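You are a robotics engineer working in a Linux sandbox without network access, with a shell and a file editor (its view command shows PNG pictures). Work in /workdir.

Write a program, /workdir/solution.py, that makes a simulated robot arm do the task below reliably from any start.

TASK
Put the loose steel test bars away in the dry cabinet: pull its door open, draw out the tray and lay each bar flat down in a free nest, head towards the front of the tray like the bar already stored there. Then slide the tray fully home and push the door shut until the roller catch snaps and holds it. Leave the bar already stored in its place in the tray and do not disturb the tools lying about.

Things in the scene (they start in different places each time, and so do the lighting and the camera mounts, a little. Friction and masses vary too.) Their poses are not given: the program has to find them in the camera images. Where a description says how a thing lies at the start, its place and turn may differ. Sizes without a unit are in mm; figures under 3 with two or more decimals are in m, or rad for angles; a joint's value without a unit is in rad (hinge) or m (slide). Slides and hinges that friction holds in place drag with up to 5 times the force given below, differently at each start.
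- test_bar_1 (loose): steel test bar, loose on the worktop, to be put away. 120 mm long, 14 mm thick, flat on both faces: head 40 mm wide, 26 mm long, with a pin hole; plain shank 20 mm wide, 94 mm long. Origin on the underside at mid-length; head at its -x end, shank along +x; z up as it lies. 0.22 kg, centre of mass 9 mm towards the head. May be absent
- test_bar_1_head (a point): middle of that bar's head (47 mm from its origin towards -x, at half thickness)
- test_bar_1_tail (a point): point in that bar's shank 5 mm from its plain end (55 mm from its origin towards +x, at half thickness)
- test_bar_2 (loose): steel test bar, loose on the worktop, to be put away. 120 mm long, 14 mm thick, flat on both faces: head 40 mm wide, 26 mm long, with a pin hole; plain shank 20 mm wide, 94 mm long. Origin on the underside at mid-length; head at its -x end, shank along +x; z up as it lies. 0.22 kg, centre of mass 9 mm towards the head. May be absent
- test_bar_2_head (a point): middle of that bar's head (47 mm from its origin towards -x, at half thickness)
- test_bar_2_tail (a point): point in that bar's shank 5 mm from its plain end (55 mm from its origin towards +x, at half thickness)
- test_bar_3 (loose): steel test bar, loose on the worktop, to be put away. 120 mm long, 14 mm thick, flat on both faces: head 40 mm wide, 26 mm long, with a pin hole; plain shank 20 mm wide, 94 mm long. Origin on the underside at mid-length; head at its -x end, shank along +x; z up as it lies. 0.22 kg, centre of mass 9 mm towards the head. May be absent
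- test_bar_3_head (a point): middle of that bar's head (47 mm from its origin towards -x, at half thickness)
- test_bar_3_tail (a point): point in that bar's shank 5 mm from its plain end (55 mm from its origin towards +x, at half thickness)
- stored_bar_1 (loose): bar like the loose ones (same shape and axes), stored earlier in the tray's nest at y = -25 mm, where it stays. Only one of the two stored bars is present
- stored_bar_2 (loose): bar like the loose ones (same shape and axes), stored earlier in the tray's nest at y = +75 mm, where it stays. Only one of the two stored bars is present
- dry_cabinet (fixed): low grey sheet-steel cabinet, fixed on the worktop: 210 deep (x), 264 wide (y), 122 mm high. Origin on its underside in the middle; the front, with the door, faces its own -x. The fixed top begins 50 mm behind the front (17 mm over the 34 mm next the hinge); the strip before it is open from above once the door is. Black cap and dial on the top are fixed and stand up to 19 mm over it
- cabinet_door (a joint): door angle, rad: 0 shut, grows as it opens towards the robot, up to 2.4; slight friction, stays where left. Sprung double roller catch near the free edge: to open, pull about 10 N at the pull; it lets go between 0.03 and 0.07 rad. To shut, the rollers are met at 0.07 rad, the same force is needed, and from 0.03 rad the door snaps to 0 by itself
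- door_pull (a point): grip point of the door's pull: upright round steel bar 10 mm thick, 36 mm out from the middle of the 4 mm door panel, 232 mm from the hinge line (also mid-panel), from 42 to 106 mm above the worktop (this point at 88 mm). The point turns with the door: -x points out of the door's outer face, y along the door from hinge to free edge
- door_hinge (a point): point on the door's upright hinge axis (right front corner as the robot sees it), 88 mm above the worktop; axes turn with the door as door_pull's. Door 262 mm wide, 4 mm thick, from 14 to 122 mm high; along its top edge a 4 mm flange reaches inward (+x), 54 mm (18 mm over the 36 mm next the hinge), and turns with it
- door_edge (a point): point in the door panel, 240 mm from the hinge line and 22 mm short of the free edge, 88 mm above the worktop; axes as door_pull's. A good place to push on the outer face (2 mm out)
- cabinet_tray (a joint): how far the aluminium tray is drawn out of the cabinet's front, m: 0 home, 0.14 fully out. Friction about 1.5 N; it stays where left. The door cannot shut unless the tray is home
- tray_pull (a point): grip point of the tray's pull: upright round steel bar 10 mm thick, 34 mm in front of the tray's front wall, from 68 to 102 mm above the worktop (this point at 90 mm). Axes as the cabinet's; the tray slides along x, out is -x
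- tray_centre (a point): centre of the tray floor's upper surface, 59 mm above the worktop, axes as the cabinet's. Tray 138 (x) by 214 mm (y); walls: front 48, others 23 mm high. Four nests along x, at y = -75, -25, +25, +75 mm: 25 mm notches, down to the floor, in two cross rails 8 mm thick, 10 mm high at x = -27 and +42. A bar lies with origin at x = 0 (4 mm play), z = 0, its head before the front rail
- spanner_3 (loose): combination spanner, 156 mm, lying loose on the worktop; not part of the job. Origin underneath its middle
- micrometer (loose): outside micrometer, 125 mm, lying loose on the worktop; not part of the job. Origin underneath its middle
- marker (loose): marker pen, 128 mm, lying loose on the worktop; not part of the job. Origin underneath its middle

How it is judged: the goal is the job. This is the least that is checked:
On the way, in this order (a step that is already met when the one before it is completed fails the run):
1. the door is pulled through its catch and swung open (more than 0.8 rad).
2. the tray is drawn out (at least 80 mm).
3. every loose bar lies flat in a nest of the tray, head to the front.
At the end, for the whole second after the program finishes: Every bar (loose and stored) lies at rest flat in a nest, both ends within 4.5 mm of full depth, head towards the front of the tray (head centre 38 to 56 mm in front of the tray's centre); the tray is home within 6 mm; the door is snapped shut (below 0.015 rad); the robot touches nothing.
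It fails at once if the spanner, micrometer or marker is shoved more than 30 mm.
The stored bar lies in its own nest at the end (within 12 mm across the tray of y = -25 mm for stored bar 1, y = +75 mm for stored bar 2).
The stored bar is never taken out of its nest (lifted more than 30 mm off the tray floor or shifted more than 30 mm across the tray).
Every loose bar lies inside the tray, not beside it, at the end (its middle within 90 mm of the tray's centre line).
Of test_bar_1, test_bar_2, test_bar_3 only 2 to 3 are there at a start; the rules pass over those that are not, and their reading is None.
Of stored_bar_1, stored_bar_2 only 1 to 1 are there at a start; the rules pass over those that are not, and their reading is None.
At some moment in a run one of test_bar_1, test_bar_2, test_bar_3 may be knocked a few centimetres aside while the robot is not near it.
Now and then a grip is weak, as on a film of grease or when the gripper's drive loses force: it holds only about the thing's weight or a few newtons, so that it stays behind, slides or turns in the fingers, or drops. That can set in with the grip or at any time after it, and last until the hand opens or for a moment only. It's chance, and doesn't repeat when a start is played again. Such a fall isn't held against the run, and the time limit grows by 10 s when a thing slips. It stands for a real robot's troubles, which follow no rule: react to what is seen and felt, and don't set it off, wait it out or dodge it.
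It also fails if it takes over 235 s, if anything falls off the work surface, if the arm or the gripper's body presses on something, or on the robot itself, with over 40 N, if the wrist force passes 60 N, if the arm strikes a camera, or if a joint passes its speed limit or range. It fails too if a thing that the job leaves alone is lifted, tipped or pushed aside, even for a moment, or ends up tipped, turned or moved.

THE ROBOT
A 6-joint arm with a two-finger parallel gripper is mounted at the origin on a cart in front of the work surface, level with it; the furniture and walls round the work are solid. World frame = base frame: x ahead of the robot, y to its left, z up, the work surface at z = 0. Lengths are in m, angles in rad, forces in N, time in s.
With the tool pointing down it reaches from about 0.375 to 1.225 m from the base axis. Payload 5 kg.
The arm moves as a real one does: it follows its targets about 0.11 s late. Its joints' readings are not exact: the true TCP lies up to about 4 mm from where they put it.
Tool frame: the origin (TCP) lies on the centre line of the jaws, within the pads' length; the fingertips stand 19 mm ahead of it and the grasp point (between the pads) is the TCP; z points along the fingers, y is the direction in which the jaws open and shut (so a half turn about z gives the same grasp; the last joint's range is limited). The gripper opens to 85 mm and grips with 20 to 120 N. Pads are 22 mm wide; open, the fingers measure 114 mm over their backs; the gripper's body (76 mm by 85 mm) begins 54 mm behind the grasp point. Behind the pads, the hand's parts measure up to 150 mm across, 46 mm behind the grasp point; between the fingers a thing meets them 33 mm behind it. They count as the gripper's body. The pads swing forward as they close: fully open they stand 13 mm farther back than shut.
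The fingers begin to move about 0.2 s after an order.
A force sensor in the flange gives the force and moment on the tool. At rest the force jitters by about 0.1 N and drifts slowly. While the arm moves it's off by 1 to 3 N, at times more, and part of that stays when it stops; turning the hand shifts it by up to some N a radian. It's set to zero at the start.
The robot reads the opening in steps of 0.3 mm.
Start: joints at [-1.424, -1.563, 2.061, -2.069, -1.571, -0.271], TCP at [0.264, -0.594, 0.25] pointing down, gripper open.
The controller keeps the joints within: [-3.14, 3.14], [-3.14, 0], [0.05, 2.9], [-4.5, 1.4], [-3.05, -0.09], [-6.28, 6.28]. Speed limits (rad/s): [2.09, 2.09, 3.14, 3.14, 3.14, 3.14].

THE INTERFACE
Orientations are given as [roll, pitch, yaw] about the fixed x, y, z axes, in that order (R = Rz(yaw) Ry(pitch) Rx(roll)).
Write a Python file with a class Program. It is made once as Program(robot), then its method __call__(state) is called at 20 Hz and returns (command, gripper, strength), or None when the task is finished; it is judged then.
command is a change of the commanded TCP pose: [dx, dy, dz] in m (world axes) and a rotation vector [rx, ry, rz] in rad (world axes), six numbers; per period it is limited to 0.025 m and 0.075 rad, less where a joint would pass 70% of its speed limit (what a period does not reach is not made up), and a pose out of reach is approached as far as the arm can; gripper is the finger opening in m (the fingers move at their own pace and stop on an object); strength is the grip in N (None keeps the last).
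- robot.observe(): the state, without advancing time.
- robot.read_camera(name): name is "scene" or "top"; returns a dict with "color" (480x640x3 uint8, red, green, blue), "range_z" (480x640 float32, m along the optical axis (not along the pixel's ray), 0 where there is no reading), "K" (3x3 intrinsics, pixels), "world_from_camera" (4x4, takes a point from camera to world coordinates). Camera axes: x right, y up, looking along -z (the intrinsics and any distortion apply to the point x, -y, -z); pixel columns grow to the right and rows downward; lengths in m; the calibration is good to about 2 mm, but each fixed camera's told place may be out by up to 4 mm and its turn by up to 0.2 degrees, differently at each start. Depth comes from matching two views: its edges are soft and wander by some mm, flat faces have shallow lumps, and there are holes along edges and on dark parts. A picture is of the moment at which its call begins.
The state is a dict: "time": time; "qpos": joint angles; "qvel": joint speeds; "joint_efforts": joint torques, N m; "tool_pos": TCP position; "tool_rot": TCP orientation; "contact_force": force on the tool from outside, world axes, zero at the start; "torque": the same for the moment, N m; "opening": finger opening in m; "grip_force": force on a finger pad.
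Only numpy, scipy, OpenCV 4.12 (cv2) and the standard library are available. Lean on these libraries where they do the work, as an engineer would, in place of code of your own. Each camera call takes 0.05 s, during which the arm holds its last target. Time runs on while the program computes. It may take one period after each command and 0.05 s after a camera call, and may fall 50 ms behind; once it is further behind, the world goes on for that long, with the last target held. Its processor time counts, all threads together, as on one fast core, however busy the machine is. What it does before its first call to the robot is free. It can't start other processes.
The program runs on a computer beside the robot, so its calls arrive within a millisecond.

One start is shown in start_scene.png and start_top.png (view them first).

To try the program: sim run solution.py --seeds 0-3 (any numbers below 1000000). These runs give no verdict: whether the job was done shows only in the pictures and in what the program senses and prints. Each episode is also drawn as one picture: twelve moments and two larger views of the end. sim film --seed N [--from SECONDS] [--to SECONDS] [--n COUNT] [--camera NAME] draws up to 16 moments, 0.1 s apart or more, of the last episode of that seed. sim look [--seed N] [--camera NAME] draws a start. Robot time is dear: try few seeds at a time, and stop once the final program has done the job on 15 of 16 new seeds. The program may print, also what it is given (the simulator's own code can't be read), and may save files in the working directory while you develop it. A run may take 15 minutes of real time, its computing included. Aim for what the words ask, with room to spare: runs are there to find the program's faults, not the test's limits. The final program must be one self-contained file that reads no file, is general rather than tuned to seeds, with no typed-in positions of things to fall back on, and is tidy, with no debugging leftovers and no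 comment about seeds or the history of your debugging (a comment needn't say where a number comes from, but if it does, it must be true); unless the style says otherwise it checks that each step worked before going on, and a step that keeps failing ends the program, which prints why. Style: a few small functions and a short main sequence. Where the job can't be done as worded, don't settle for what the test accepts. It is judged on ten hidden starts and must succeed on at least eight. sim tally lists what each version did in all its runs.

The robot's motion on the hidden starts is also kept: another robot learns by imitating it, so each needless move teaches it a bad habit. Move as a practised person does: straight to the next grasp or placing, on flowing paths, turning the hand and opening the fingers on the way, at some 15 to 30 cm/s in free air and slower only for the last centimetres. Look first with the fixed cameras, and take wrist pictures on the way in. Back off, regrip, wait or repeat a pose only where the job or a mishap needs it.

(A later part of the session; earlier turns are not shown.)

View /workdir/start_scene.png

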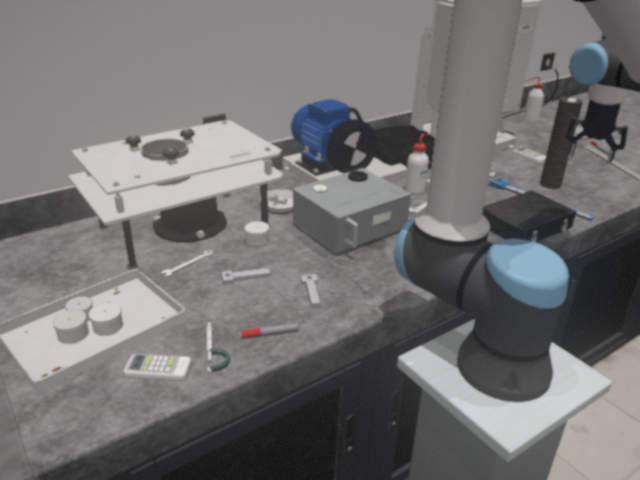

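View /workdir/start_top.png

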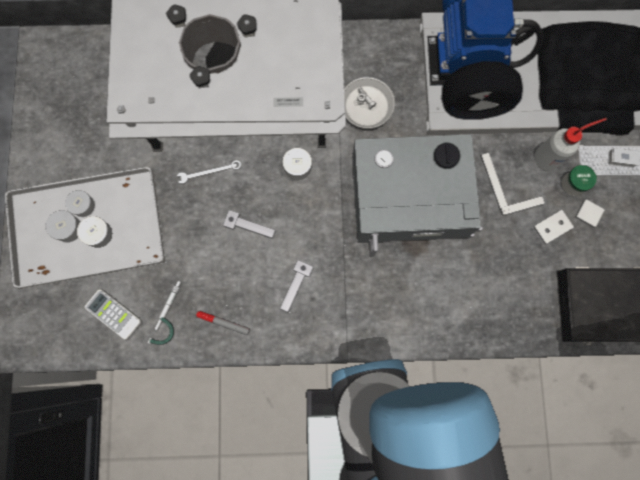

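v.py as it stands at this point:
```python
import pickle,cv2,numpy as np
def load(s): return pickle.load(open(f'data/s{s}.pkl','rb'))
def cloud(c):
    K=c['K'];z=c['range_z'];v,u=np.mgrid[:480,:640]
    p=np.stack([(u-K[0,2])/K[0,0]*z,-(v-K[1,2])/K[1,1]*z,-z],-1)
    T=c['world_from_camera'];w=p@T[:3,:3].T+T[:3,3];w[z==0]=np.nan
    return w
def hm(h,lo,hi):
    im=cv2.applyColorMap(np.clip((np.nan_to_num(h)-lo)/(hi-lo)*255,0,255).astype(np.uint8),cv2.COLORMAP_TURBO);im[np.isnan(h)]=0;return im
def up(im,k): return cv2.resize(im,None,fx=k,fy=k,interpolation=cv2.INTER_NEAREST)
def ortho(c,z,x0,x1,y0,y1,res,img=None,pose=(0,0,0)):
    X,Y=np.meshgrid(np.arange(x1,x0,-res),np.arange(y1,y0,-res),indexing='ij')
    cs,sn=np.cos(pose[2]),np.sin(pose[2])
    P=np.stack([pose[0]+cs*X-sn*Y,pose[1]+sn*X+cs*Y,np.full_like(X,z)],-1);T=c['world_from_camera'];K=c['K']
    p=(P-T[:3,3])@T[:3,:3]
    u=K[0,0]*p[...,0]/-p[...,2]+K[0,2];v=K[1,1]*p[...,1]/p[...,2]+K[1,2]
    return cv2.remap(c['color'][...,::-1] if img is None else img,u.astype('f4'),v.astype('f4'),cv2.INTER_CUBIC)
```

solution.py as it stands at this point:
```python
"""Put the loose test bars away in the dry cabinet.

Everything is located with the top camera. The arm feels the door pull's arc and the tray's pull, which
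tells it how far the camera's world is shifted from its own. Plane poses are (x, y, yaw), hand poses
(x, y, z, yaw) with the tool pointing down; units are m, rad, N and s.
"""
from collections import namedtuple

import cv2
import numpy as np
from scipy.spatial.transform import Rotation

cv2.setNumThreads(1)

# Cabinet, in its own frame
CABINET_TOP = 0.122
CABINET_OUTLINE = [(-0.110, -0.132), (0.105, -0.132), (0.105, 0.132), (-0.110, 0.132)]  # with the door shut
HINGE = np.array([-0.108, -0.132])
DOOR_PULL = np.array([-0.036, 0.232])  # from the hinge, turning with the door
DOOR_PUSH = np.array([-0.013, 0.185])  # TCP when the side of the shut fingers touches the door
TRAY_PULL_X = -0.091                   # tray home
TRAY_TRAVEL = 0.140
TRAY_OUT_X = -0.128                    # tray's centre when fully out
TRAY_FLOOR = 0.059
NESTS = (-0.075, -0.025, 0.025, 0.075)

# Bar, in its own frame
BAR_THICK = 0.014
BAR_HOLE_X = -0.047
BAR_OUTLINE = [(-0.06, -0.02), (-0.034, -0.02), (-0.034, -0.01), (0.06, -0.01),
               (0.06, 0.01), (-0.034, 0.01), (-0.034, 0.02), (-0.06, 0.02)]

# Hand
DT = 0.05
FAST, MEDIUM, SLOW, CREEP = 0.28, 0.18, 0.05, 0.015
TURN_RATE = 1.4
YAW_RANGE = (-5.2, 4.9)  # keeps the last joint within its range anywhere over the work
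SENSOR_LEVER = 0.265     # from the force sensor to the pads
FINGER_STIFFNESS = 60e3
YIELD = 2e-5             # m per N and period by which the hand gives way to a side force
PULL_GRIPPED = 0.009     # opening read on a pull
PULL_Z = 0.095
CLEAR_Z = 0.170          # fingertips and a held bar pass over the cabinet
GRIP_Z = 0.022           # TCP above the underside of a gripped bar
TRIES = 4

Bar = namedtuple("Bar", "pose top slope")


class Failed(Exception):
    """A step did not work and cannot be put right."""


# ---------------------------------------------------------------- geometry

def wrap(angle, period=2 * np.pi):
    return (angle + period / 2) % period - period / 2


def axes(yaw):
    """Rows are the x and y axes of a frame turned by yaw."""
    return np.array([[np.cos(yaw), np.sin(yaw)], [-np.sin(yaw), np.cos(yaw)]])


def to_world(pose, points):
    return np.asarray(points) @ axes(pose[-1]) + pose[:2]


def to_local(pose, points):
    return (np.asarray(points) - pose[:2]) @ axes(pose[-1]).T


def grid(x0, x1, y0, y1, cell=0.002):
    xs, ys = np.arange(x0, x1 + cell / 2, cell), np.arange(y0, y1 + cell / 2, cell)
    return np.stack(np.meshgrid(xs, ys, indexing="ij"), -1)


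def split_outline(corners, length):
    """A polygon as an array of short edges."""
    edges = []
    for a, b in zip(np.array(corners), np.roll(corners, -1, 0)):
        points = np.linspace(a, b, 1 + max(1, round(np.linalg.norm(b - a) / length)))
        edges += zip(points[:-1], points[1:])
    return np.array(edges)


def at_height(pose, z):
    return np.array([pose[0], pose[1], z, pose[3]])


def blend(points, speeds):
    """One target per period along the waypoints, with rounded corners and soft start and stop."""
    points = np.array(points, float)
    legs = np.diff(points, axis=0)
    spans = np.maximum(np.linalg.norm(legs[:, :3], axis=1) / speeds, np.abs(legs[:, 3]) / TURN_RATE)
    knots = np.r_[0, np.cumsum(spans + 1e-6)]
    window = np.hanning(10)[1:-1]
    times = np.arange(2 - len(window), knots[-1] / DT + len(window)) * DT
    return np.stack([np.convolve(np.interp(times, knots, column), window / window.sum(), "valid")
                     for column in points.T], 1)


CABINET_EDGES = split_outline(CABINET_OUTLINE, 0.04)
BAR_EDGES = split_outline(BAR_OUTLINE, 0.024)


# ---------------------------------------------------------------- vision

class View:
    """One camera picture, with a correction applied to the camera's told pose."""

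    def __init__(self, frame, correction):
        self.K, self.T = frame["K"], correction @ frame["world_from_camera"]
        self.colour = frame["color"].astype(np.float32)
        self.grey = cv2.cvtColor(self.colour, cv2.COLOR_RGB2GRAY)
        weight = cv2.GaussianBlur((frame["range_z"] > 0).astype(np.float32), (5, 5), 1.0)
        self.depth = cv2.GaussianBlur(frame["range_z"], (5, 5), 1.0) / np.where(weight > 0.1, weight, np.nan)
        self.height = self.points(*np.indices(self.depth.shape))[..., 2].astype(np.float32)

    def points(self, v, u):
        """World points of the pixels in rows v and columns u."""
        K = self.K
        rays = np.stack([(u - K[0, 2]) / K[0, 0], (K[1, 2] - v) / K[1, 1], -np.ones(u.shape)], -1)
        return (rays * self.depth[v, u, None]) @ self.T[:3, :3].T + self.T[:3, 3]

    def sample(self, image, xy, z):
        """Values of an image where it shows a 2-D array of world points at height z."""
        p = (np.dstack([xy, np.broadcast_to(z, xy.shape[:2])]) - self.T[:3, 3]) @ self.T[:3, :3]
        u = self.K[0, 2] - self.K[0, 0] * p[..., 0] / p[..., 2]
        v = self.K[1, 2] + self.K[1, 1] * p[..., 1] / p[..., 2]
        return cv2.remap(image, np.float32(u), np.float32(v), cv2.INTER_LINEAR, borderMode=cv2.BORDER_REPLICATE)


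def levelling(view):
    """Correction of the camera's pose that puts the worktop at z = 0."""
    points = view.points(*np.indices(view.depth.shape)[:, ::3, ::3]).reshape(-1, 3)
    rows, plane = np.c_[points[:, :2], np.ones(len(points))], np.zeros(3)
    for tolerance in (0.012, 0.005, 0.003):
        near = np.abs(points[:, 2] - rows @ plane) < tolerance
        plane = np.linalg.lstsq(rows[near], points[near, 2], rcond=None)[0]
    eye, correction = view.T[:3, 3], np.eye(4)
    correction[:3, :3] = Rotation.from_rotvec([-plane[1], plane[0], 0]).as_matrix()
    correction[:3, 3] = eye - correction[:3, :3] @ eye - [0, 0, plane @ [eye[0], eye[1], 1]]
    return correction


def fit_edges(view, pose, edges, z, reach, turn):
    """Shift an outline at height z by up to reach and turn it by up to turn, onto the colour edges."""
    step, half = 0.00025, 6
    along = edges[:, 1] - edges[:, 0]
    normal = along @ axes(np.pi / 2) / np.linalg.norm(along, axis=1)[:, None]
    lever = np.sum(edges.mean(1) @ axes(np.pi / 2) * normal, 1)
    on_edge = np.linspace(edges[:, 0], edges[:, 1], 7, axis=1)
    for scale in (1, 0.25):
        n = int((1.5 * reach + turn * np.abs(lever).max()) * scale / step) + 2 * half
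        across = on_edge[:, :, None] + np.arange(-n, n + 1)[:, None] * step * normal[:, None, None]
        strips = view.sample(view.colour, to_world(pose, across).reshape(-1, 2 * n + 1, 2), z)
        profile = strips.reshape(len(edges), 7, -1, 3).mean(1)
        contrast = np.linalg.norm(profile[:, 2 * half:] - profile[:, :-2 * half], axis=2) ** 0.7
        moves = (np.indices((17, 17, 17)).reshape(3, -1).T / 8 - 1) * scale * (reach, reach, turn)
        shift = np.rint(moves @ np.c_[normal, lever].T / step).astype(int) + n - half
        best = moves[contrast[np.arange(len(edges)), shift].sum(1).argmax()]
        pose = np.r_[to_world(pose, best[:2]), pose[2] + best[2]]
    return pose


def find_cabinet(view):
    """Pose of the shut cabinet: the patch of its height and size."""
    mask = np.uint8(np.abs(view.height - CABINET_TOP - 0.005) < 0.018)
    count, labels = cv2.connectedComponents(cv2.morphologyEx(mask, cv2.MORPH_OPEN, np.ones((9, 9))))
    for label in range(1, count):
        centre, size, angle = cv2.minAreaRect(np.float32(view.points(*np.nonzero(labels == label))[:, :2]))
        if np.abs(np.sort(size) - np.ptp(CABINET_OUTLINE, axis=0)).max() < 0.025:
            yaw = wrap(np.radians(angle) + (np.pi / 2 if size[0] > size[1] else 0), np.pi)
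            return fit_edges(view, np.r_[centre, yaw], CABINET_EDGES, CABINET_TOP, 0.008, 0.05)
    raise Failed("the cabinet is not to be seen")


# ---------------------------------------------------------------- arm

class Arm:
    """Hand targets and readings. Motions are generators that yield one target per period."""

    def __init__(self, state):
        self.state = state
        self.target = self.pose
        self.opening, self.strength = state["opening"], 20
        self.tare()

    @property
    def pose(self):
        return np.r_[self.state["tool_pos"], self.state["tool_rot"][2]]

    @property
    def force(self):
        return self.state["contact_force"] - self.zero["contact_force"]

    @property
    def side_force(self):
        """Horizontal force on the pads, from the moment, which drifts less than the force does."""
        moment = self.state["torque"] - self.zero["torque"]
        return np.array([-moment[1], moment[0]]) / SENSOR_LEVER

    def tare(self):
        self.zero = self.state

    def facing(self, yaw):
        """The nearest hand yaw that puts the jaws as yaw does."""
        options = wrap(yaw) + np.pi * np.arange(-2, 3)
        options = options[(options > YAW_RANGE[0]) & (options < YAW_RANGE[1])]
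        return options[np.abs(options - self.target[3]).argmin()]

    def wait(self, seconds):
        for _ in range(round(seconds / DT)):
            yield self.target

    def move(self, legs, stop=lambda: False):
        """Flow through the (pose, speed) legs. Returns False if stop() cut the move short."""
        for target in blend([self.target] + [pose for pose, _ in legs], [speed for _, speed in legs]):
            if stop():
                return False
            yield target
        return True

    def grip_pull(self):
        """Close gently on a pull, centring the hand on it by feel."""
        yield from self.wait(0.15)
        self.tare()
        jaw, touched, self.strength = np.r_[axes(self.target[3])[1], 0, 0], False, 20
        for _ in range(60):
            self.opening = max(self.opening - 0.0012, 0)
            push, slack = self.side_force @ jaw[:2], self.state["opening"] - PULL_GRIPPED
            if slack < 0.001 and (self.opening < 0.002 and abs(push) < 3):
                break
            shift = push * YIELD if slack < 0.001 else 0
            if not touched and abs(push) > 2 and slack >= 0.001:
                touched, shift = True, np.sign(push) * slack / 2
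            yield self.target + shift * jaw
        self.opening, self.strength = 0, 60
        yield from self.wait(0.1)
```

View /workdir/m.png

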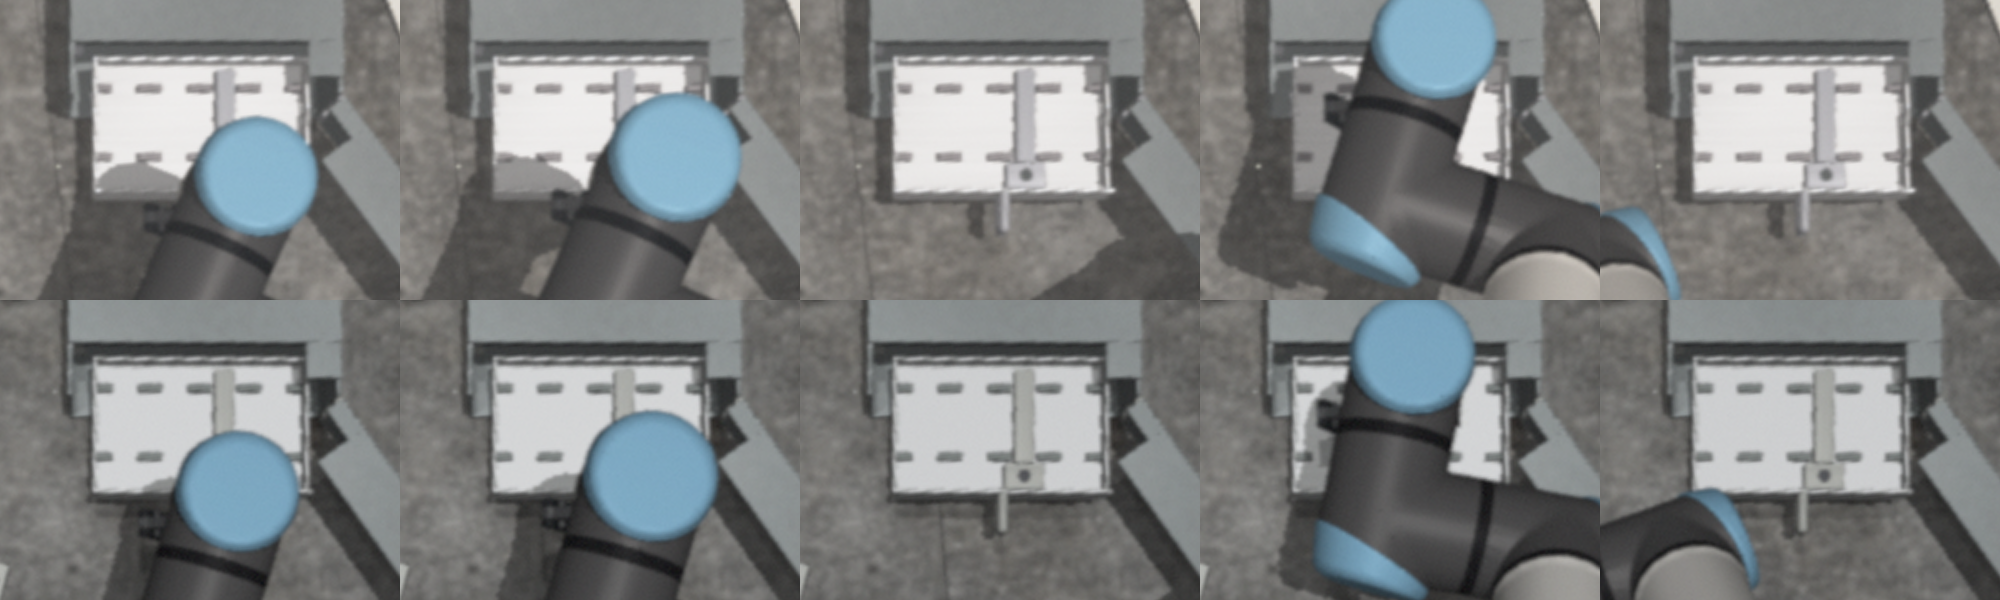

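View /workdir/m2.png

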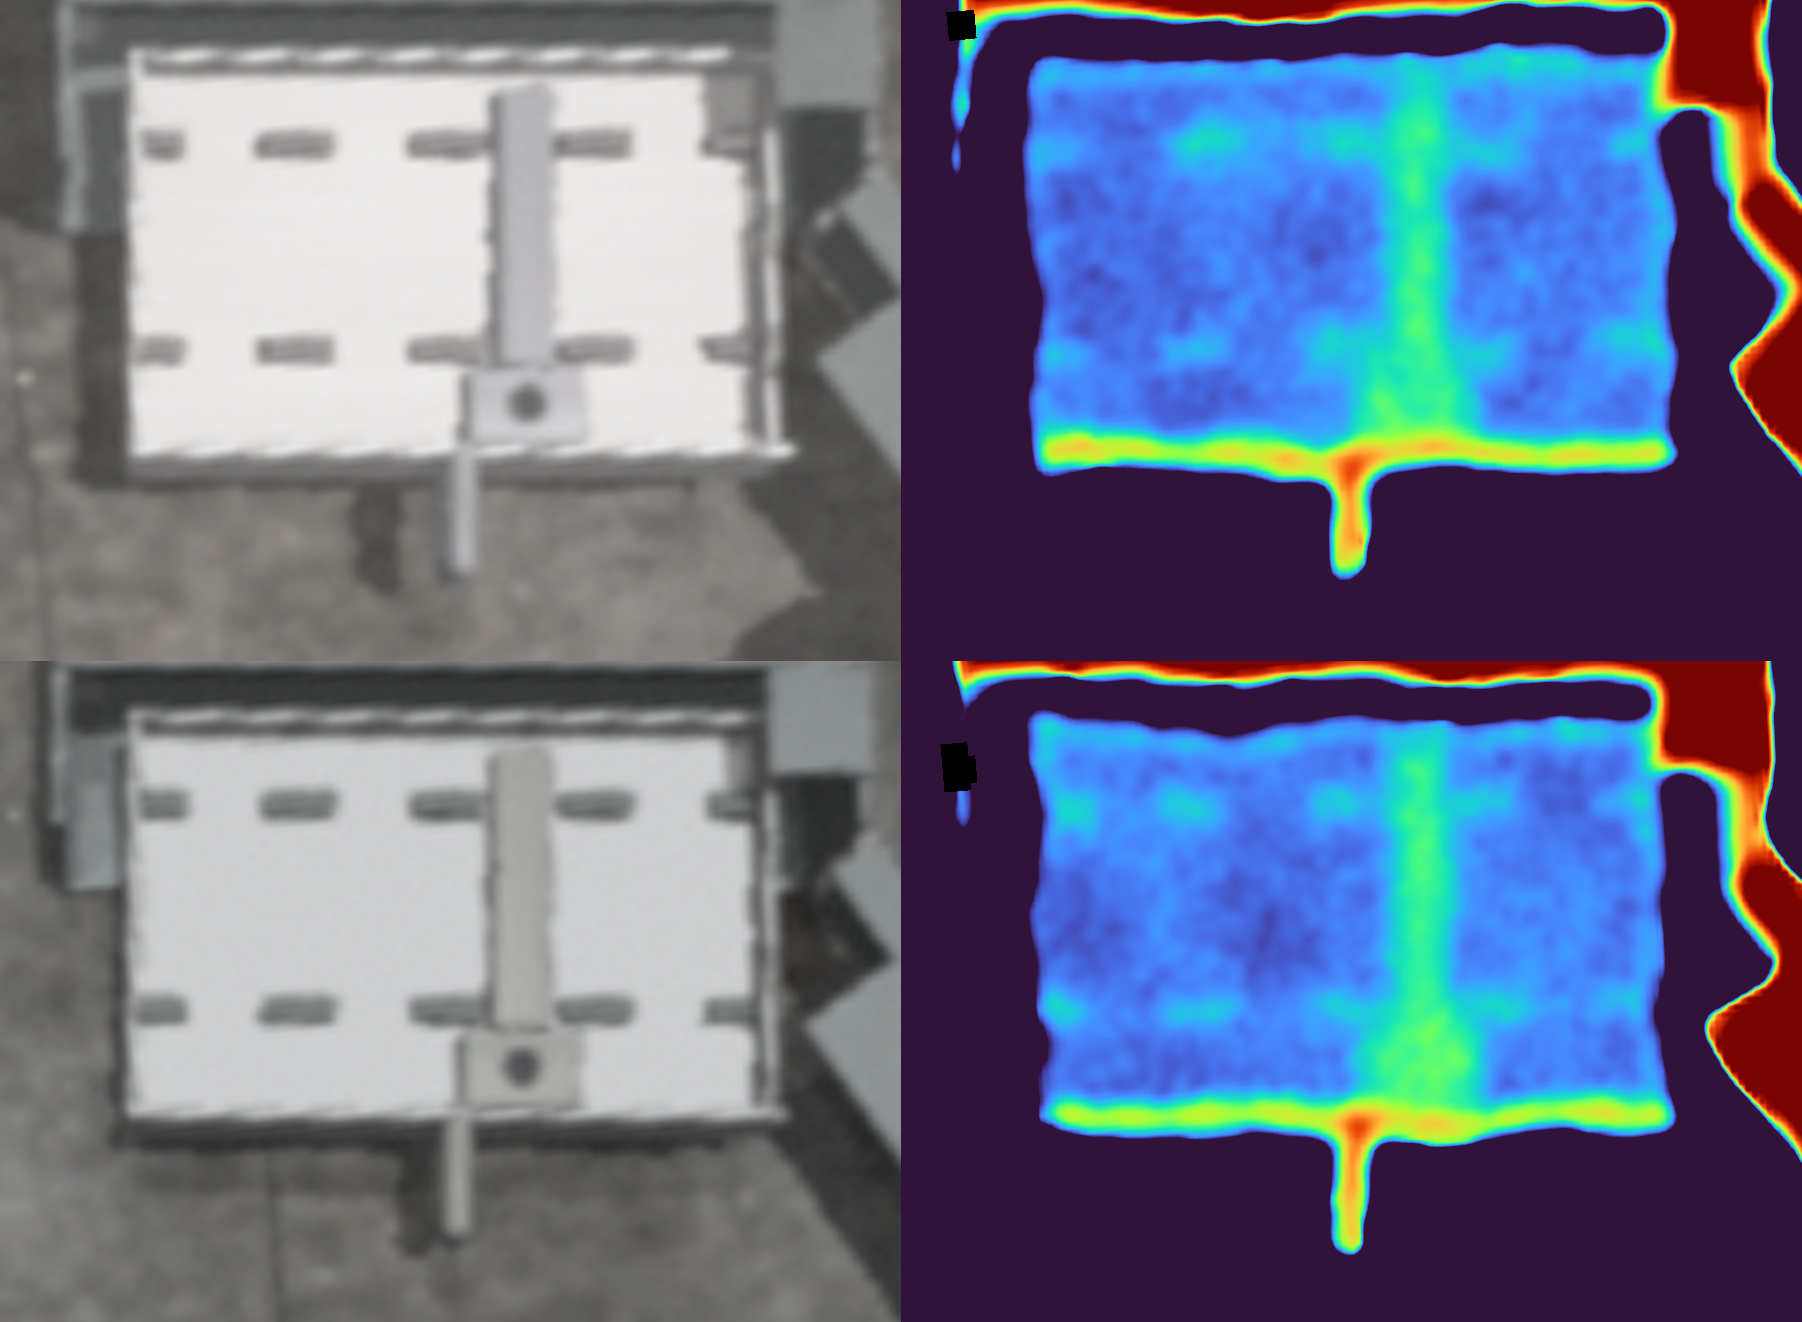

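```bash
cd /workdir; python3 - <<'E'
s=open('solution.py').read()
head=s[:s.index('# ---------------------------------------------------------------- arm')]
head=head.replace('''DOOR_PUSH = np.array([-0.013, 0.185])  # TCP when the side of the shut fingers touches the door
''','''DOOR_PUSH = np.array([-0.013, 0.185])  # TCP when the side of the shut fingers touches the door
DOOR_OPEN = 2.2                        # takes the flange clear of the hand in the nest by the hinge
''').replace('''NESTS = (''','''RAILS = np.array([-0.027, 0.042])      # from the tray's centre
NESTS = (''').replace('''BAR_HOLE_X = -0.047
''','''BAR_HOLE_X = -0.047
BAR_GRIP_X = -0.006  # near the centre of mass, with the pads clear of the tray's front rail
''').replace('''FAST, MEDIUM, SLOW, CREEP = 0.28, 0.18, 0.05, 0.015''','''FAST, MEDIUM, SLOW, GENTLE, CREEP = 0.28, 0.18, 0.06, 0.02, 0.009''').replace("PULL_Z = 0.095","PULL_Z = 0.102").replace('''GRIP_Z = 0.022           # TCP above the underside of a gripped bar
TRIES = 4

Bar = namedtuple("Bar", "pose top slope")
''','''GRIP_Z = 0.0225          # TCP above the underside of a gripped bar
FINGERTIP = 0.0185       # ahead of the TCP
# Boxes round the hand: (height above the fingertips, half width, reach beyond the pads' faces)
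HAND_BOXES = ((0.002, 0.011, 0.012), (0.030, 0.020, 0.033), (0.065, 0.040, 0.050))
TRIES = 5

Bar = namedtuple("Bar", "pose top slope")        # top: height of the upper face at mid-length
Grip = namedtuple("Grip", "bar x opening room")  # x: along the bar; room: from the hand to other things
''').replace('''def at_height(pose, z):
    return np.array([pose[0], pose[1], z, pose[3]])


def blend(points, speeds):
    """One target per period along the waypoints, with rounded corners and soft start and stop."""
    points = np.array(points, float)
    legs = np.diff(points, axis=0)
    spans = np.maximum(np.linalg.norm(legs[:, :3], axis=1) / speeds, np.abs(legs[:, 3]) / TURN_RATE)
    knots = np.r_[0, np.cumsum(spans + 1e-6)]
    window = np.hanning(10)[1:-1]
    times = np.arange(2 - len(window), knots[-1] / DT + len(window)) * DT
    return np.stack([np.convolve(np.interp(times, knots, column), window / window.sum(), "valid")
                     for column in points.T], 1)
''','''def at_height(pose, z):
    return np.array([pose[0], pose[1], z, pose[3]])


def glide(values, durations):
    """One value per period through the given ones, with rounded corners and a soft start and stop."""
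    knots = np.r_[0, np.cumsum(np.maximum(durations, 1e-6))]
    window = np.hanning(10)[1:-1]
    times = np.arange(2 - len(window), knots[-1] / DT + len(window)) * DT
    return np.convolve(np.interp(times, knots, values), window / window.sum(), "valid")
''').replace('''BAR_EDGES = split_outline(BAR_OUTLINE, 0.024)
''','''BAR_EDGES = split_outline(BAR_OUTLINE, 0.024)
TAIL_EDGES = BAR_EDGES[BAR_EDGES[:, :, 0].min(1) > 0.03]
''').replace('''def fit_edges(view, pose, edges, z, reach, turn):
    """Shift an outline at height z by up to reach and turn it by up to turn, onto the colour edges."""
    step, half = 0.00025, 6
    along = edges[:, 1] - edges[:, 0]
    normal = along @ axes(np.pi / 2) / np.linalg.norm(along, axis=1)[:, None]
''','''def fit_edges(view, pose, edges, z, reach, turn):
    """Shift an outline at height z by up to reach and turn it by up to turn, onto the colour edges."""
    step, half, normal = 0.00025, 6, normals(edges)
''').replace('''def at_height(''','''def normals(edges):
    along = edges[:, 1] - edges[:, 0]
    return along @ axes(-np.pi / 2) / np.linalg.norm(along, axis=1)[:, None]


def at_height(''')
body='''def door_frame(cabinet, angle):
    return np.r_[to_world(cabinet, HINGE), cabinet[2] + angle]


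def door_room(view, cabinet):
    """How far the door can be opened before it or its pull comes near anything on the worktop."""
    outer_side = grid(-0.045, 0, 0.10, 0.27, 0.005)
    for angle in np.linspace(1.8, DOOR_OPEN, 17):
        heights = view.sample(view.height, to_world(door_frame(cabinet, angle + 0.05), outer_side), 0.03)
        if np.sum((heights > 0.03) & (heights < 0.12)) > 2:
            break
    return angle


def find_door(view, cabinet):
    """The open door's angle, from its flange, or None if that is not to be seen."""
    flange, angles = grid(0, 0.05, 0.05, 0.15, 0.005), np.arange(0.8, 2.5, 0.01)
    cover = np.array([np.mean(np.abs(view.sample(view.height, to_world(door_frame(cabinet, angle), flange),
                                                 CABINET_TOP) - CABINET_TOP) < 0.02) for angle in angles])
    return angles[cover > 0.9 * cover.max()].mean() if cover.max() > 0.6 else None


def edge_contrast(view, poses, z):
    """Colour step across each edge of a bar, for each of the poses."""
    middles = BAR_EDGES.mean(1) + np.array([-0.003, 0.003])[:, None, None] * normals(BAR_EDGES)
    turns = np.moveaxis(axes(poses[:, 2]), -1, 0)
    inner, outer = (view.sample(view.colour, side @ turns + poses[:, None, :2], z) for side in middles)
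    return np.linalg.norm(inner - outer, axis=2)


def bar_at_hole(view, hole):
    """The bar whose pin hole is at this point, or None if the dark spot is something else."""
    yaws = np.linspace(-np.pi, np.pi, 120, endpoint=False)
    poses = np.c_[hole[:2] - BAR_HOLE_X * axes(yaws)[0].T, yaws]
    contrast = edge_contrast(view, poses, hole[2])
    best = np.sqrt(contrast).sum(1).argmax()
    if np.median(contrast[best]) < 12:
        return None
    spine = grid(-0.048, 0.052, -0.002, 0.002)
    heights = view.sample(view.height, to_world(poses[best], spine), hole[2]).mean(1)
    if np.isnan(heights).any():
        return None
    slope, top = np.polyfit(spine[:, 0, 0], heights, 1)
    if abs(top - BAR_THICK) < 0.005:
        slope, top = 0, BAR_THICK
    if np.std(heights - slope * spine[:, 0, 0]) > 0.005 or top < BAR_THICK:
        return None
    pose = fit_edges(view, poses[best], BAR_EDGES, top, 0.004, 0.06)
    face = view.sample(view.grey, to_world(pose, grid(-0.03, 0.054, -0.004, 0.004)), top)
    sharp = np.percentile(edge_contrast(view, pose[None], top), 30) > 14
    plain = np.median(np.abs(np.diff(face[::2], axis=0))) < 0.02 * face.mean()
    return Bar(pose, top, slope) if sharp and plain else None


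def find_bars(view):
    """All bars in plain sight, at any height. A pin hole is a spot darker than everything round it."""
    grey = cv2.GaussianBlur(view.grey, (3, 3), 0.8)
    ring = cv2.circle(np.zeros((9, 9), np.uint8), (4, 4), 4, 1)
    shade = grey / (cv2.erode(grey, ring) + 1)
    spots = (shade < 0.85) & (shade == cv2.erode(shade, np.ones((7, 7))))
    spots &= (view.height > 0.007) & (view.height < 0.16)
    bars = (bar_at_hole(view, hole) for hole in view.points(*np.nonzero(spots)))
    return [bar for bar in bars if bar]


def nest_state(view, nest):
    """"empty", "full", "askew" or "hidden". The tail end is enough to go by when the arm hides the rest."""
    top = TRAY_FLOOR + BAR_THICK
    heights = view.sample(view.height, to_world(nest, grid(-0.046, 0.054, -0.002, 0.002)), top).mean(1)
    seen = cv2.erode(np.uint8(heights < 0.125), np.ones((9, 1))).ravel() > 0
    if not seen[-9:].all():
        return "hidden"
    heights = np.convolve(heights[seen], np.ones(7) / 7, "valid")
    if heights.max() < TRAY_FLOOR + 0.009:
        return "empty"
    along, across = to_local(nest, fit_edges(view, nest, TAIL_EDGES, top, 0.01, 0)[:2])
    flat = np.abs(heights - top).max() < 0.006
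    return "full" if flat and -0.009 < along < 0.005 and abs(across) < 0.005 else "askew"


def choose_grip(view, bar):
    """The place on the shank and the opening that leave the hand room, near the centre of mass if possible."""
    cells = to_world(bar.pose, grid(-0.08, 0.11, -0.1, 0.1))
    heights, grey = (view.sample(image, cells, bar.top) for image in (view.height, view.grey))
    eye = view.T[:3, 3]
    cells = eye[:2] + (cells - eye[:2]) * ((eye[2] - heights) / (eye[2] - bar.top))[..., None]
    x, y = np.moveaxis(to_local(bar.pose, cells), -1, 0)
    y = np.abs(y)
    outside = np.minimum(np.maximum(np.abs(x) - 0.06, y - 0.01), np.maximum(np.abs(x - BAR_HOLE_X) - 0.013, y - 0.02))
    above_tips = heights - (bar.top + bar.slope * np.clip(x, -0.02, 0.045) - BAR_THICK + GRIP_Z - FINGERTIP)
    things = [(above_tips > box[0]) & (outside > 0.007) & (heights < 0.125) for box in HAND_BOXES]
    if bar.top == BAR_THICK:  # thin bright tools show better in colour than in depth
        things[0] |= (grey > 1.45 * np.median(grey)) & (outside > 0.004) & (heights < 0.03)
    grips = []
    for opening in (0.036, 0.030):
        for place in np.arange(-0.018, 0.045, 0.002):
            gaps = [np.maximum(np.abs(x[m] - place) - width, y[m] - opening / 2 - reach)
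                    for m, (_, width, reach) in zip(things, HAND_BOXES)]
            grips.append(Grip(bar, place, opening, np.partition(np.concatenate(gaps + [[0.006] * 4]), 3)[3]))
    return max(grips, key=lambda grip: grip.room - 0.04 * abs(grip.x - BAR_GRIP_X) + 0.2 * grip.opening)


# ---------------------------------------------------------------- arm

class Arm:
    """The hand's targets and readings. Motions are generators that yield one target per period."""

    def __init__(self, state):
        self.state = self.zero = state
        self.target = self.pose
        self.opening, self.strength = state["opening"], 20

    @property
    def pose(self):
        return np.r_[self.state["tool_pos"], self.state["tool_rot"][2]]

    @property
    def side_force(self):
        """Horizontal force on the pads, from the moment, which drifts less than the force does."""
        moment = self.state["torque"] - self.zero["torque"]
        return np.array([-moment[1], moment[0]]) / SENSOR_LEVER

    def tare(self):
        self.zero = self.state

    def bumped(self, limit=7):
        return self.state["contact_force"][2] - self.zero["contact_force"][2] > limit \\
            or np.linalg.norm(self.side_force) > 2 * limit

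    def holds_pull(self):
        return 0.005 < self.state["opening"] < 0.014

    def holds_bar(self):
        return 0.017 < self.state["opening"] < 0.023

    def facing(self, yaw, then_turn=0):
        """The nearest hand yaw that puts the jaws as yaw does and leaves room for a further turn."""
        options = [option for option in wrap(yaw) + np.pi * np.arange(-2, 3)
                   if all(YAW_RANGE[0] < option + turn < YAW_RANGE[1] for turn in (0, then_turn))]
        return min(options, key=lambda option: abs(option - self.target[3]))

    def wait(self, seconds):
        for _ in range(round(seconds / DT)):
            yield self.target

    def halt(self, back=(0, 0, 0)):
        """Drop the lead that the target has on the hand, and give way a little."""
        yield np.r_[self.pose[:3] + back, self.target[3]]

    def move(self, legs, stop=None, opening=None):
        """Flow through the (pose, speed) legs, setting the opening on the way. False if stop() cut it short."""
        points = np.array([self.target] + [pose for pose, _ in legs])
        steps = np.diff(points, axis=0)
        durations = np.maximum(np.linalg.norm(steps[:, :3], axis=1) / [speed for _, speed in legs],
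                               np.abs(steps[:, 3]) / TURN_RATE)
        for period, target in enumerate(np.stack([glide(column, durations) for column in points.T], 1)):
            if stop and stop():
                yield from self.halt((0, 0, 0.002))
                return False
            if opening is not None and period == 8:
                self.opening = opening
            yield target
        return True

    def release(self, opening):
        self.opening = opening
        yield from self.wait(0.25)

    def grip_pull(self):
        """Close gently on a pull, centring the hand on it by feel. True if it is held."""
        yield from self.wait(0.05)
        self.tare()
        jaws, touched, self.strength = np.r_[axes(self.target[3])[1], 0, 0], False, 20
        for _ in range(50):
            self.opening = max(self.opening - 0.0012, 0)
            push, slack = self.side_force @ jaws[:2], self.state["opening"] - PULL_GRIPPED
            if slack < 0.001 and abs(push) < 5:
                break
            shift = push * YIELD if slack < 0.001 else 0
            if slack >= 0.001 and abs(push) > 2 and not touched:
                touched, shift = True, np.sign(push) * (slack - 0.0004) / 2
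            yield self.target + shift * jaws
        self.opening, self.strength = 0, 60
        yield from self.wait(0.1)
        return self.holds_pull()


# ---------------------------------------------------------------- the job

class Program:
    def __init__(self, robot):
        self.robot, self.arm = robot, Arm(robot.observe())
        self.correction = self.cabinet = self.view = self.door_angle = self.bar_count = None
        self.nests = dict.fromkeys(NESTS, "hidden")
        self.loose = []        # bars in sight that are still to be put away
        self.free_spot = None  # hand pose at which a bar was last lifted off the worktop
        self.job = self.main()

    def __call__(self, state):
        arm = self.arm
        arm.state = state
        try:
            target = next(self.job)
        except StopIteration:
            return None
        except Failed as reason:
            print("Stopped:", reason)
            return None
        step, arm.target = target - arm.target, target
        return np.r_[step[:3], 0, 0, step[3]], arm.opening, arm.strength

    def main(self):
        self.first_look()
        yield from self.open_door()
        yield from self.draw_tray()
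        yield from self.stow_bars()
        yield from self.push_tray_home()
        yield from self.shut_door()

    # Looking

    def first_look(self):
        frame = self.robot.read_camera("top")
        self.correction = levelling(View(frame, np.eye(4)))
        self.view = View(frame, self.correction)
        self.cabinet = find_cabinet(self.view)
        self.bar_count = len(find_bars(self.view))

    def take_picture(self):
        self.view = View(self.robot.read_camera("top"), self.correction)
        return self.view

    def look(self):
        """Update the nests and the loose bars from a new picture of the open tray."""
        view = self.take_picture()
        for y in NESTS:
            state = nest_state(view, self.nest_pose(y))
            if state != "hidden":
                self.nests[y] = state
        self.loose = [bar for bar in find_bars(view) if not self.in_nest(bar)]

    def in_nest(self, bar):
        x, y = to_local(self.nest_pose(0), bar.pose[:2])
        highest = bar.top + 0.047 * abs(bar.slope)
        return abs(x) < 0.01 and np.abs(y - np.array(NESTS)).min() < 0.006 \\
            and abs(wrap(bar.pose[2] - self.cabinet[2])) < 0.12 and 0 < highest - TRAY_FLOOR < BAR_THICK + 0.006

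    def nests_that_are(self, state):
        return [y for y in NESTS if self.nests[y] == state]

    def bars_to_go(self):
        return self.bar_count + 1 - len(self.nests_that_are("full"))

    def survey(self):
        """After a mishap, move out of the camera's way until every bar is accounted for."""
        arm = self.arm
        vantages = [self.tray_pull(TRAY_TRAVEL), self.door_pose(self.door_angle, DOOR_PULL)]
        if to_local(self.cabinet, arm.target[:2])[1] < 0.17:
            del vantages[0]
        for vantage in vantages:
            yield from arm.move(self.route(np.r_[vantage[:2], CLEAR_Z, arm.target[3]]))
            yield from arm.wait(0.1)
            self.look()
            if len(self.loose) == self.bars_to_go():
                break

    def shift_world(self, shift):
        """Move what the camera tells by what the arm has felt."""
        self.cabinet[:2] += shift
        self.correction[:2, 3] += shift

    # Places and routes

    def nest_pose(self, y):
        return np.r_[to_world(self.cabinet, (TRAY_OUT_X, y)), self.cabinet[2]]

    def door_pose(self, angle, point, z=PULL_Z):
        frame = door_frame(self.cabinet, angle)
        return np.r_[to_world(frame, point), z, self.arm.facing(frame[2])]

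    def tray_pull(self, draw, y=0):
        return np.r_[to_world(self.cabinet, (TRAY_PULL_X - draw, y)), PULL_Z, self.arm.facing(self.cabinet[2])]

    def route(self, goal):
        """Legs up, over the cabinet and down to goal; over the open worktop they rise and fall on a slant."""
        def climb(end, other):
            y, y_other = to_local(self.cabinet, [end[:2], other[:2]])[:, 1]
            share = np.clip((y - 0.22) / max(y - y_other, 0.01), 0, 0.5)
            high = at_height(end + share * (other - end), max(CLEAR_Z, end[2]))
            return at_height(end, min(end[2] + 0.065, high[2])) if share else high, high
        (lifted, risen), (above, over) = climb(self.arm.target, goal), climb(goal, self.arm.target)
        return [(lifted, MEDIUM), (risen, FAST), (over, FAST), (above, FAST), (goal, MEDIUM)]

    def reach(self, legs, what, opening=None):
        self.arm.tare()
        if not (yield from self.arm.move(legs, lambda: self.arm.bumped(12), opening)):
            raise Failed(f"the hand ran into something on its way to {what}")

    # Door

    def open_door(self):
        arm, goal = self.arm, door_room(self.view, self.cabinet)
        pull = self.door_pose(0, DOOR_PULL)
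        yield from self.reach([(at_height(pull, CLEAR_Z), FAST), (pull, MEDIUM)], "the door's pull", 0.032)
        angle, felt = 0, []
        for attempt in range(TRIES):
            if (yield from arm.grip_pull()):
                if attempt == 0:
                    across = to_local(self.cabinet, arm.target[:2])[1] - (HINGE + DOOR_PULL)[1]
                    self.shift_world(across * axes(self.cabinet[2])[1])
                angle = yield from self.swing_door(angle, goal, felt)
            yield from arm.release(0.028)
            seen = find_door(self.take_picture(), self.cabinet)
            if seen and seen > goal - 0.06:
                self.door_angle = seen
                normal, excess = np.array(felt)[:, :2], np.array(felt)[:, 2]
                self.shift_world(np.linalg.lstsq(normal, excess, rcond=None)[0])
                return
            angle = seen if angle == goal and seen else max(angle - 0.11, 0)
            yield from self.reach([(self.door_pose(angle, DOOR_PULL), SLOW)], "the door's pull")
        raise Failed("the door would not open")

    def swing_door(self, start, goal, felt):
        """Take the pull round the hinge, giving way radially. Returns the angle at which it ended or was lost.

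        Adds to felt the direction from the hinge and how far outside its expected circle the pull ran.
        """
        arm, hinge, radius = self.arm, to_world(self.cabinet, HINGE), np.linalg.norm(DOOR_PULL)
        stretch = np.linalg.norm(arm.target[:2] - hinge) - radius
        past_catch = max(start, 0.08)
        for angle in glide([start, past_catch, goal], [(past_catch - start) / 0.25, (goal - past_catch) / 0.9]):
            spoke = arm.pose[:2] - hinge
            if not arm.holds_pull():
                yield from arm.halt()
                x, y = to_local(door_frame(self.cabinet, 0), arm.target[:2])
                return np.arctan2(-x, y) - np.arctan2(-DOOR_PULL[0], DOOR_PULL[1])
            if np.linalg.norm(arm.side_force) > 35:
                yield from arm.halt()
                raise Failed("the door is stuck")
            outward = spoke / np.linalg.norm(spoke)
            push = arm.side_force @ outward
            felt.append([*outward, np.linalg.norm(spoke) + push / FINGER_STIFFNESS - radius])
            stretch += push * YIELD
            yield self.door_pose(angle, DOOR_PULL * (1 + stretch / radius))
        return goal

    def shut_door(self):
        """Push the door round with the shut fingers until it snaps away from them."""
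        arm, start, z = self.arm, self.door_angle + 0.1, CABINET_TOP - 0.002
        behind = self.door_pose(start, DOOR_PUSH, z)
        behind[3] = arm.facing(behind[3], -start)
        yield from self.reach(self.route(behind), "the door's outer face", 0)
        arm.tare()
        peak, snapped = 0, False
        for angle in glide([start, 0.10, 0.035, -0.025], [(start - 0.10) / 1.1, 0.4, 1.0]):
            push = -arm.side_force @ axes(self.cabinet[2] + angle)[0]
            peak = max(peak, push) if angle < 0.08 else 0
            snapped = angle < 0.04 and peak > 5 and push < 0.3 * peak
            if snapped or push > 28:
                break
            yield self.door_pose(angle, DOOR_PUSH, z)
        yield from arm.halt()
        yield from arm.move([(self.door_pose(max(angle, 0) + 0.12, DOOR_PUSH, CLEAR_Z + 0.01), MEDIUM)])
        if not snapped:
            raise Failed("the door's catch did not snap")

    # Tray

    def slide_tray(self, start, end, doubt):
        """Slide the tray by its pull until its stop is felt, which may come up to doubt before end.

        Returns whether the stop was felt there, and the draw that the hand came to.
        """
        arm, (inward, across) = self.arm, axes(self.cabinet[2])
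        sign, y = np.sign(end - start), to_local(self.cabinet, arm.target[:2])[1]
        run = max(abs(end - start) - doubt, 0)
        stopped = False
        for draw in glide([start, start + sign * run, end + sign * 0.026], [run / 0.15, (doubt + 0.026) / CREEP]):
            stopped = sign * arm.side_force @ inward > 14
            if stopped or not arm.holds_pull():
                break
            y += arm.side_force @ across * YIELD
            yield self.tray_pull(draw, y)
        yield from arm.halt(np.r_[sign * 0.0005 * inward, 0])
        draw = TRAY_PULL_X - to_local(self.cabinet, arm.target[:2])[0]
        if stopped and sign * (end - draw) > doubt + 0.002:
            raise Failed("the tray is jammed")
        return stopped, draw

    def draw_tray(self):
        arm, draw, doubt = self.arm, 0, 0.003
        yield from self.reach(self.route(self.tray_pull(0)), "the tray's pull", 0.022)
        for _ in range(TRIES):
            out = False
            if (yield from arm.grip_pull()):
                out, draw = yield from self.slide_tray(draw, TRAY_TRAVEL, doubt)
            y = to_local(self.cabinet, arm.target[:2])[1]
            yield from arm.release(0.024)
            if out:
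                self.shift_world(y * axes(self.cabinet[2])[1])
                self.look()
                return
            draw, doubt = np.clip(draw - 0.026, 0, TRAY_TRAVEL - 0.01), 0.02
            yield from self.reach([(self.tray_pull(draw, y), SLOW)], "the tray's pull")
        raise Failed("the tray would not come out")

    def push_tray_home(self):
        if not (yield from self.arm.grip_pull()):
            raise Failed("the tray's pull is not where it was left")
        home, _ = yield from self.slide_tray(TRAY_TRAVEL, 0, 0.005)
        yield from self.arm.release(0.024)
        if not home:
            raise Failed("the tray did not reach its stop")

    # Bars

    def stow_bars(self):
        """Ends with the open hand round the tray's pull and every bar seen in a nest."""
        mishaps = 0
        while mishaps < TRIES:
            if self.bars_to_go() > 0:
                if self.loose and (yield from self.stow_next_bar()):
                    continue
            else:
                yield from self.reach(self.route(self.tray_pull(TRAY_TRAVEL)), "the tray's pull", 0.020)
                self.look()
                if self.loose:
                    self.bar_count = len(self.loose) + len(self.nests_that_are("full")) - 1
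                elif self.bars_to_go() <= 0:
                    return
            mishaps += 1
            yield from self.survey()
        raise Failed(f"{self.bars_to_go()} bar(s) could not be found, gripped or laid in a nest")

    def stow_next_bar(self):
        """A bar that is off the worktop comes first, then the nearest of those that leave the hand room."""
        def priority(grip):
            distance = np.linalg.norm(grip.bar.pose[:2] - self.nest_pose(0)[:2])
            return grip.room < -0.003, grip.bar.top < TRAY_FLOOR, grip.room < 0.002, distance
        grip = min((choose_grip(self.view, bar) for bar in self.loose), key=priority)
        if grip.room < -0.006:
            raise Failed("there is no room for the fingers beside a bar")
        if not (yield from self.pick(grip)):
            return False
        if (yield from self.place(grip)):
            return True
        yield from self.put_back()
        return False

    def pick(self, grip):
        arm, bar = self.arm, grip.bar
        z = bar.top + bar.slope * grip.x - BAR_THICK + GRIP_Z
        yaw = arm.facing(bar.pose[2], wrap(self.cabinet[2] - bar.pose[2]))
        pose = np.r_[to_world(bar.pose, (grip.x, 0)), z, yaw]
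        arm.tare()
        legs = self.route(at_height(pose, z + 0.016)) + [(pose, SLOW)]
        if not (yield from arm.move(legs, arm.bumped, grip.opening)):
            return False
        arm.opening, arm.strength = 0, 30 + 800 * abs(grip.x - BAR_GRIP_X)
        yield from arm.wait(0.45)
        if not arm.holds_bar():
            yield from arm.release(max(grip.opening, arm.state["opening"] + 0.006))
            return False
        if bar.top == BAR_THICK:
            self.free_spot = pose
        return True

    def choose_nest(self, grip):
        """Fill from the right, as far left as the count allows. The nest by the hinge needs a central grip."""
        free = self.nests_that_are("empty") or self.nests_that_are("askew")
        free = free[-self.bars_to_go():]
        if free[0] == NESTS[0] and len(free) > 1 and abs(grip.x - BAR_GRIP_X) > 0.008:
            return free[-1]
        return free[0]

    def place(self, grip):
        """Carry the bar to a nest and lay it in; if it sits up on something, try a little to either side."""
        arm, y = self.arm, self.choose_nest(grip)
        yaw = arm.target[3] + wrap(self.cabinet[2] - grip.bar.pose[2])
        over_rail = np.abs(grip.x - 0.001 - RAILS).min() < 0.018
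        depth = 0.008 if over_rail else 0.0015

        def hand(height, along, across):
            return np.r_[to_world(self.nest_pose(y), (grip.x + along, across)), TRAY_FLOOR + height + GRIP_Z, yaw]

        def trouble():
            return arm.bumped() or not arm.holds_bar()

        arm.tare()
        legs = self.route(hand(0.05, 0.001, 0))
        for along, across in ((-0.001, 0), (-0.005, 0.002), (0.002, -0.002), (-0.005, -0.002), (0.002, 0.002)):
            legs += [(hand(0.013, along, across), 2 * SLOW), (hand(depth, along, across), GENTLE)]
            clean = yield from arm.move(legs, trouble)
            height = arm.pose[2] - GRIP_Z - TRAY_FLOOR
            if not arm.holds_bar() or not clean and height > 0.055:
                return False
            if clean or height < 0.006:
                self.nests[y] = "full"
                yield from arm.release(0.026)
                self.look()
                return True
            legs = [(hand(max(height, 0.01) + 0.004, along, across), SLOW)]
        return False

    def put_back(self):
        """Lay a bar that is held badly flat on the worktop again, to be gripped afresh."""
        arm = self.arm
        if arm.holds_bar():
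            spot = self.free_spot + (0, 0, 0.001, 0)
            arm.strength = 20
            arm.tare()
            legs = self.route(at_height(spot, spot[2] + 0.04)) + [(at_height(spot, spot[2] + 0.008), SLOW), (spot, GENTLE)]
            yield from arm.move(legs, lambda: arm.bumped(20) or not arm.holds_bar())
        yield from arm.release(0.030)
'''
open('solution.py','w').write(head+body)
E
cat > t1.py <<'E'
import glob,time,solution as S
from v import *
from solution import *
np.set_printoptions(precision=1,suppress=True,linewidth=200)
for s in range(12):
    d=load(s);out=[]
    for c in d['top']:
        L=levelling(View(c,np.eye(4)));t0=time.time();V=View(c,L);t1=time.time();B=find_bars(V);t2=time.time();G=[choose_grip(V,b) for b in B];t3=time.time();out.append(len(B))
    print(s,out,'%.3f %.3f %.3f'%(t1-t0,t2-t1,t3-t2),round(door_room(V,find_cabinet(V)),2),[(str(g.bar.pose*[1e3,1e3,57.3]),round(g.x*1e3),g.opening,round(g.room*1e3)) for g in G])
for f in glob.glob('e2_*.pkl'):
    log,pics,cab,L=pickle.load(open(f,'rb'))
    for k,p in pics.items():
        V=View(p[0],L);t=time.time()
        print(k,find_door(V,cab),round(time.time()-t,3),[nest_state(V,np.r_[to_world(cab,(TRAY_OUT_X,y)),cab[2]]) for y in NESTS],[(str(to_local(cab,b.pose[:2])*1e3),round(b.top*1e3),round(b.slope,2)) for b in find_bars(V)])
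E
python3 t1.py
```

```text
0 [3, 3, 3, 3] 0.008 0.011 0.008 2.2 [('[590.3 237.7 170.8]', -6, 0.036, 6), ('[ 496.3  114.1 -159.5]', -6, 0.036, 6), ('[460.8 313.2 -26.4]', -6, 0.036, 6)]
1 [3, 3, 3, 3] 0.008 0.014 0.008 2.2 [('[558.6 269.7 173.2]', -6, 0.036, 6), ('[ 425.4  439.6 -145.5]', -6, 0.036, 6), ('[433.  181.9 -81.8]', -6, 0.036, 6)]
2 [2, 2, 2, 2] 0.010 0.012 0.005 2.2 [('[575.8 279.8 -18.1]', -6, 0.036, 6), ('[424.4 343.9  87.2]', -6, 0.036, 6)]
3 [3, 3, 3, 3] 0.008 0.018 0.007 2.2 [('[562.8 348.4 153.4]', -6, 0.036, 6), ('[471.1 264.  141.1]', -6, 0.036, 6), ('[436.9 475.4  94. ]', 18, 0.036, 6)]
4 [2, 2, 2, 2] 0.008 0.016 0.005 2.2 [('[537.2 239.2 150.9]', -6, 0.036, 6), ('[418.4 351.  157.5]', -6, 0.036, 6)]
5 [2, 2, 2, 2] 0.009 0.018 0.005 2.2 [('[ 540.8  321.8 -144.2]', -6, 0.036, 6), ('[490.9 392.4  62.9]', -6, 0.036, 6)]
6 [3, 3, 3, 3] 0.008 0.015 0.007 2.2 [('[584.  235.6 -44. ]', -6, 0.036, 6), ('[466.  400.7  -4.6]', -6, 0.036, 6), ('[376.9 316.4 124.8]', -6, 0.036, 6)]
7 [3, 3, 3, 3] 0.010 0.023 0.007 2.2 [('[588.3 342.5 -95.4]', -6, 0.036, 6), ('[452.2 418.1 159.8]', -6, 0.036, 6), ('[422.4 268.3  68.7]', -10, 0.036, 6)]
8 [2, 2, 2, 2] 0.010 0.018 0.005 2.2 [('[444.8 212.5  81.7]', -6, 0.036, 6), ('[440.  428.5  83.5]', -6, 0.036, 6)]
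9 [2, 2, 2, 2] 0.009 0.018 0.004 2.2 [('[ 549.6  341.5 -171.1]', -6, 0.036, 6), ('[508.6 206.9  93.4]', -6, 0.036, 6)]
10 [2, 2, 2, 2] 0.008 0.009 0.005 2.2 [('[573.8 307.4  36.9]', -6, 0.036, 6), ('[ 490.5  382.5 -124.2]', -6, 0.036, 6)]
11 [3, 3, 3, 3] 0.008 0.012 0.008 2.2 [('[527.3 390.4 136.1]', -6, 0.036, 6), ('[460.3 290.1  20.4]', -6, 0.036, 6), ('[442.8 168.9  21.2]', -6, 0.036, 6)]
open 2.1900000000000017 0.007 ['empty', 'empty', 'empty', 'empty'] [('[-146.9  390. ]', 14, 0), ('[-239.2  454.6]', 14, 0)]
tray 2.1900000000000017 0.007 ['empty', 'full', 'empty', 'empty'] [('[-200.6  451.1]', 14, 0), ('[-147.1  390. ]', 14, 0)]
trayup 2.2100000000000013 0.007 ['hidden', 'full', 'empty', 'empty'] [('[-197.1  450.8]', 14, 0), ('[-147.1  390.1]', 14, 0)]
aside 2.2050000000000014 0.007 ['empty', 'full', 'empty', 'empty'] [('[-197.1  450.7]', 14, 0), ('[-147.   389.9]', 14, 0), ('[-131.5  -22.9]', 72, np.float64(-0.02))]
nest None 0.007 ['hidden', 'hidden', 'hidden', 'hidden'] [('[-197.1  450.7]', 14, 0), ('[-147.1  390. ]', 14, 0)]
bar 2.1900000000000013 0.007 ['empty', 'full', 'empty', 'empty'] [('[-131.3  -23. ]', 72, np.float64(0.01))]
open 2.1650000000000014 0.007 ['empty', 'empty', 'empty', 'empty'] [('[-105.3  347.3]', 14, 0), ('[-248.2  409.2]', 14, 0), ('[-262.9  257.3]', 14, 0)]
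tray 2.1650000000000014 0.007 ['empty', 'full', 'empty', 'empty'] [('[-105.3  347.2]', 14, 0), ('[-247.9  409.4]', 14, 0), ('[-263.1  257.5]', 14, 0)]
trayup 2.1700000000000013 0.007 ['empty', 'full', 'empty', 'empty'] [('[-105.2  347.2]', 14, 0), ('[-248.1  409.3]', 14, 0), ('[-263.1  257.3]', 14, 0)]
aside 2.1700000000000013 0.007 ['empty', 'full', 'empty', 'empty'] [('[-105.1  347.2]', 14, 0), ('[-248.1  409.3]', 14, 0), ('[-126.6  -22. ]', 73, np.float64(-0.02)), ('[-263.1  257.3]', 14, 0)]
nest None 0.007 ['empty', 'hidden', 'hidden', 'hidden'] [('[-105.2  347.1]', 14, 0), ('[-248.1  409.3]', 14, 0), ('[-263.   257.2]', 14, 0)]
bar 2.1600000000000015 0.007 ['empty', 'full', 'empty', 'empty'] [('[-126.6  -22. ]', 73, np.float64(0.01))]
```

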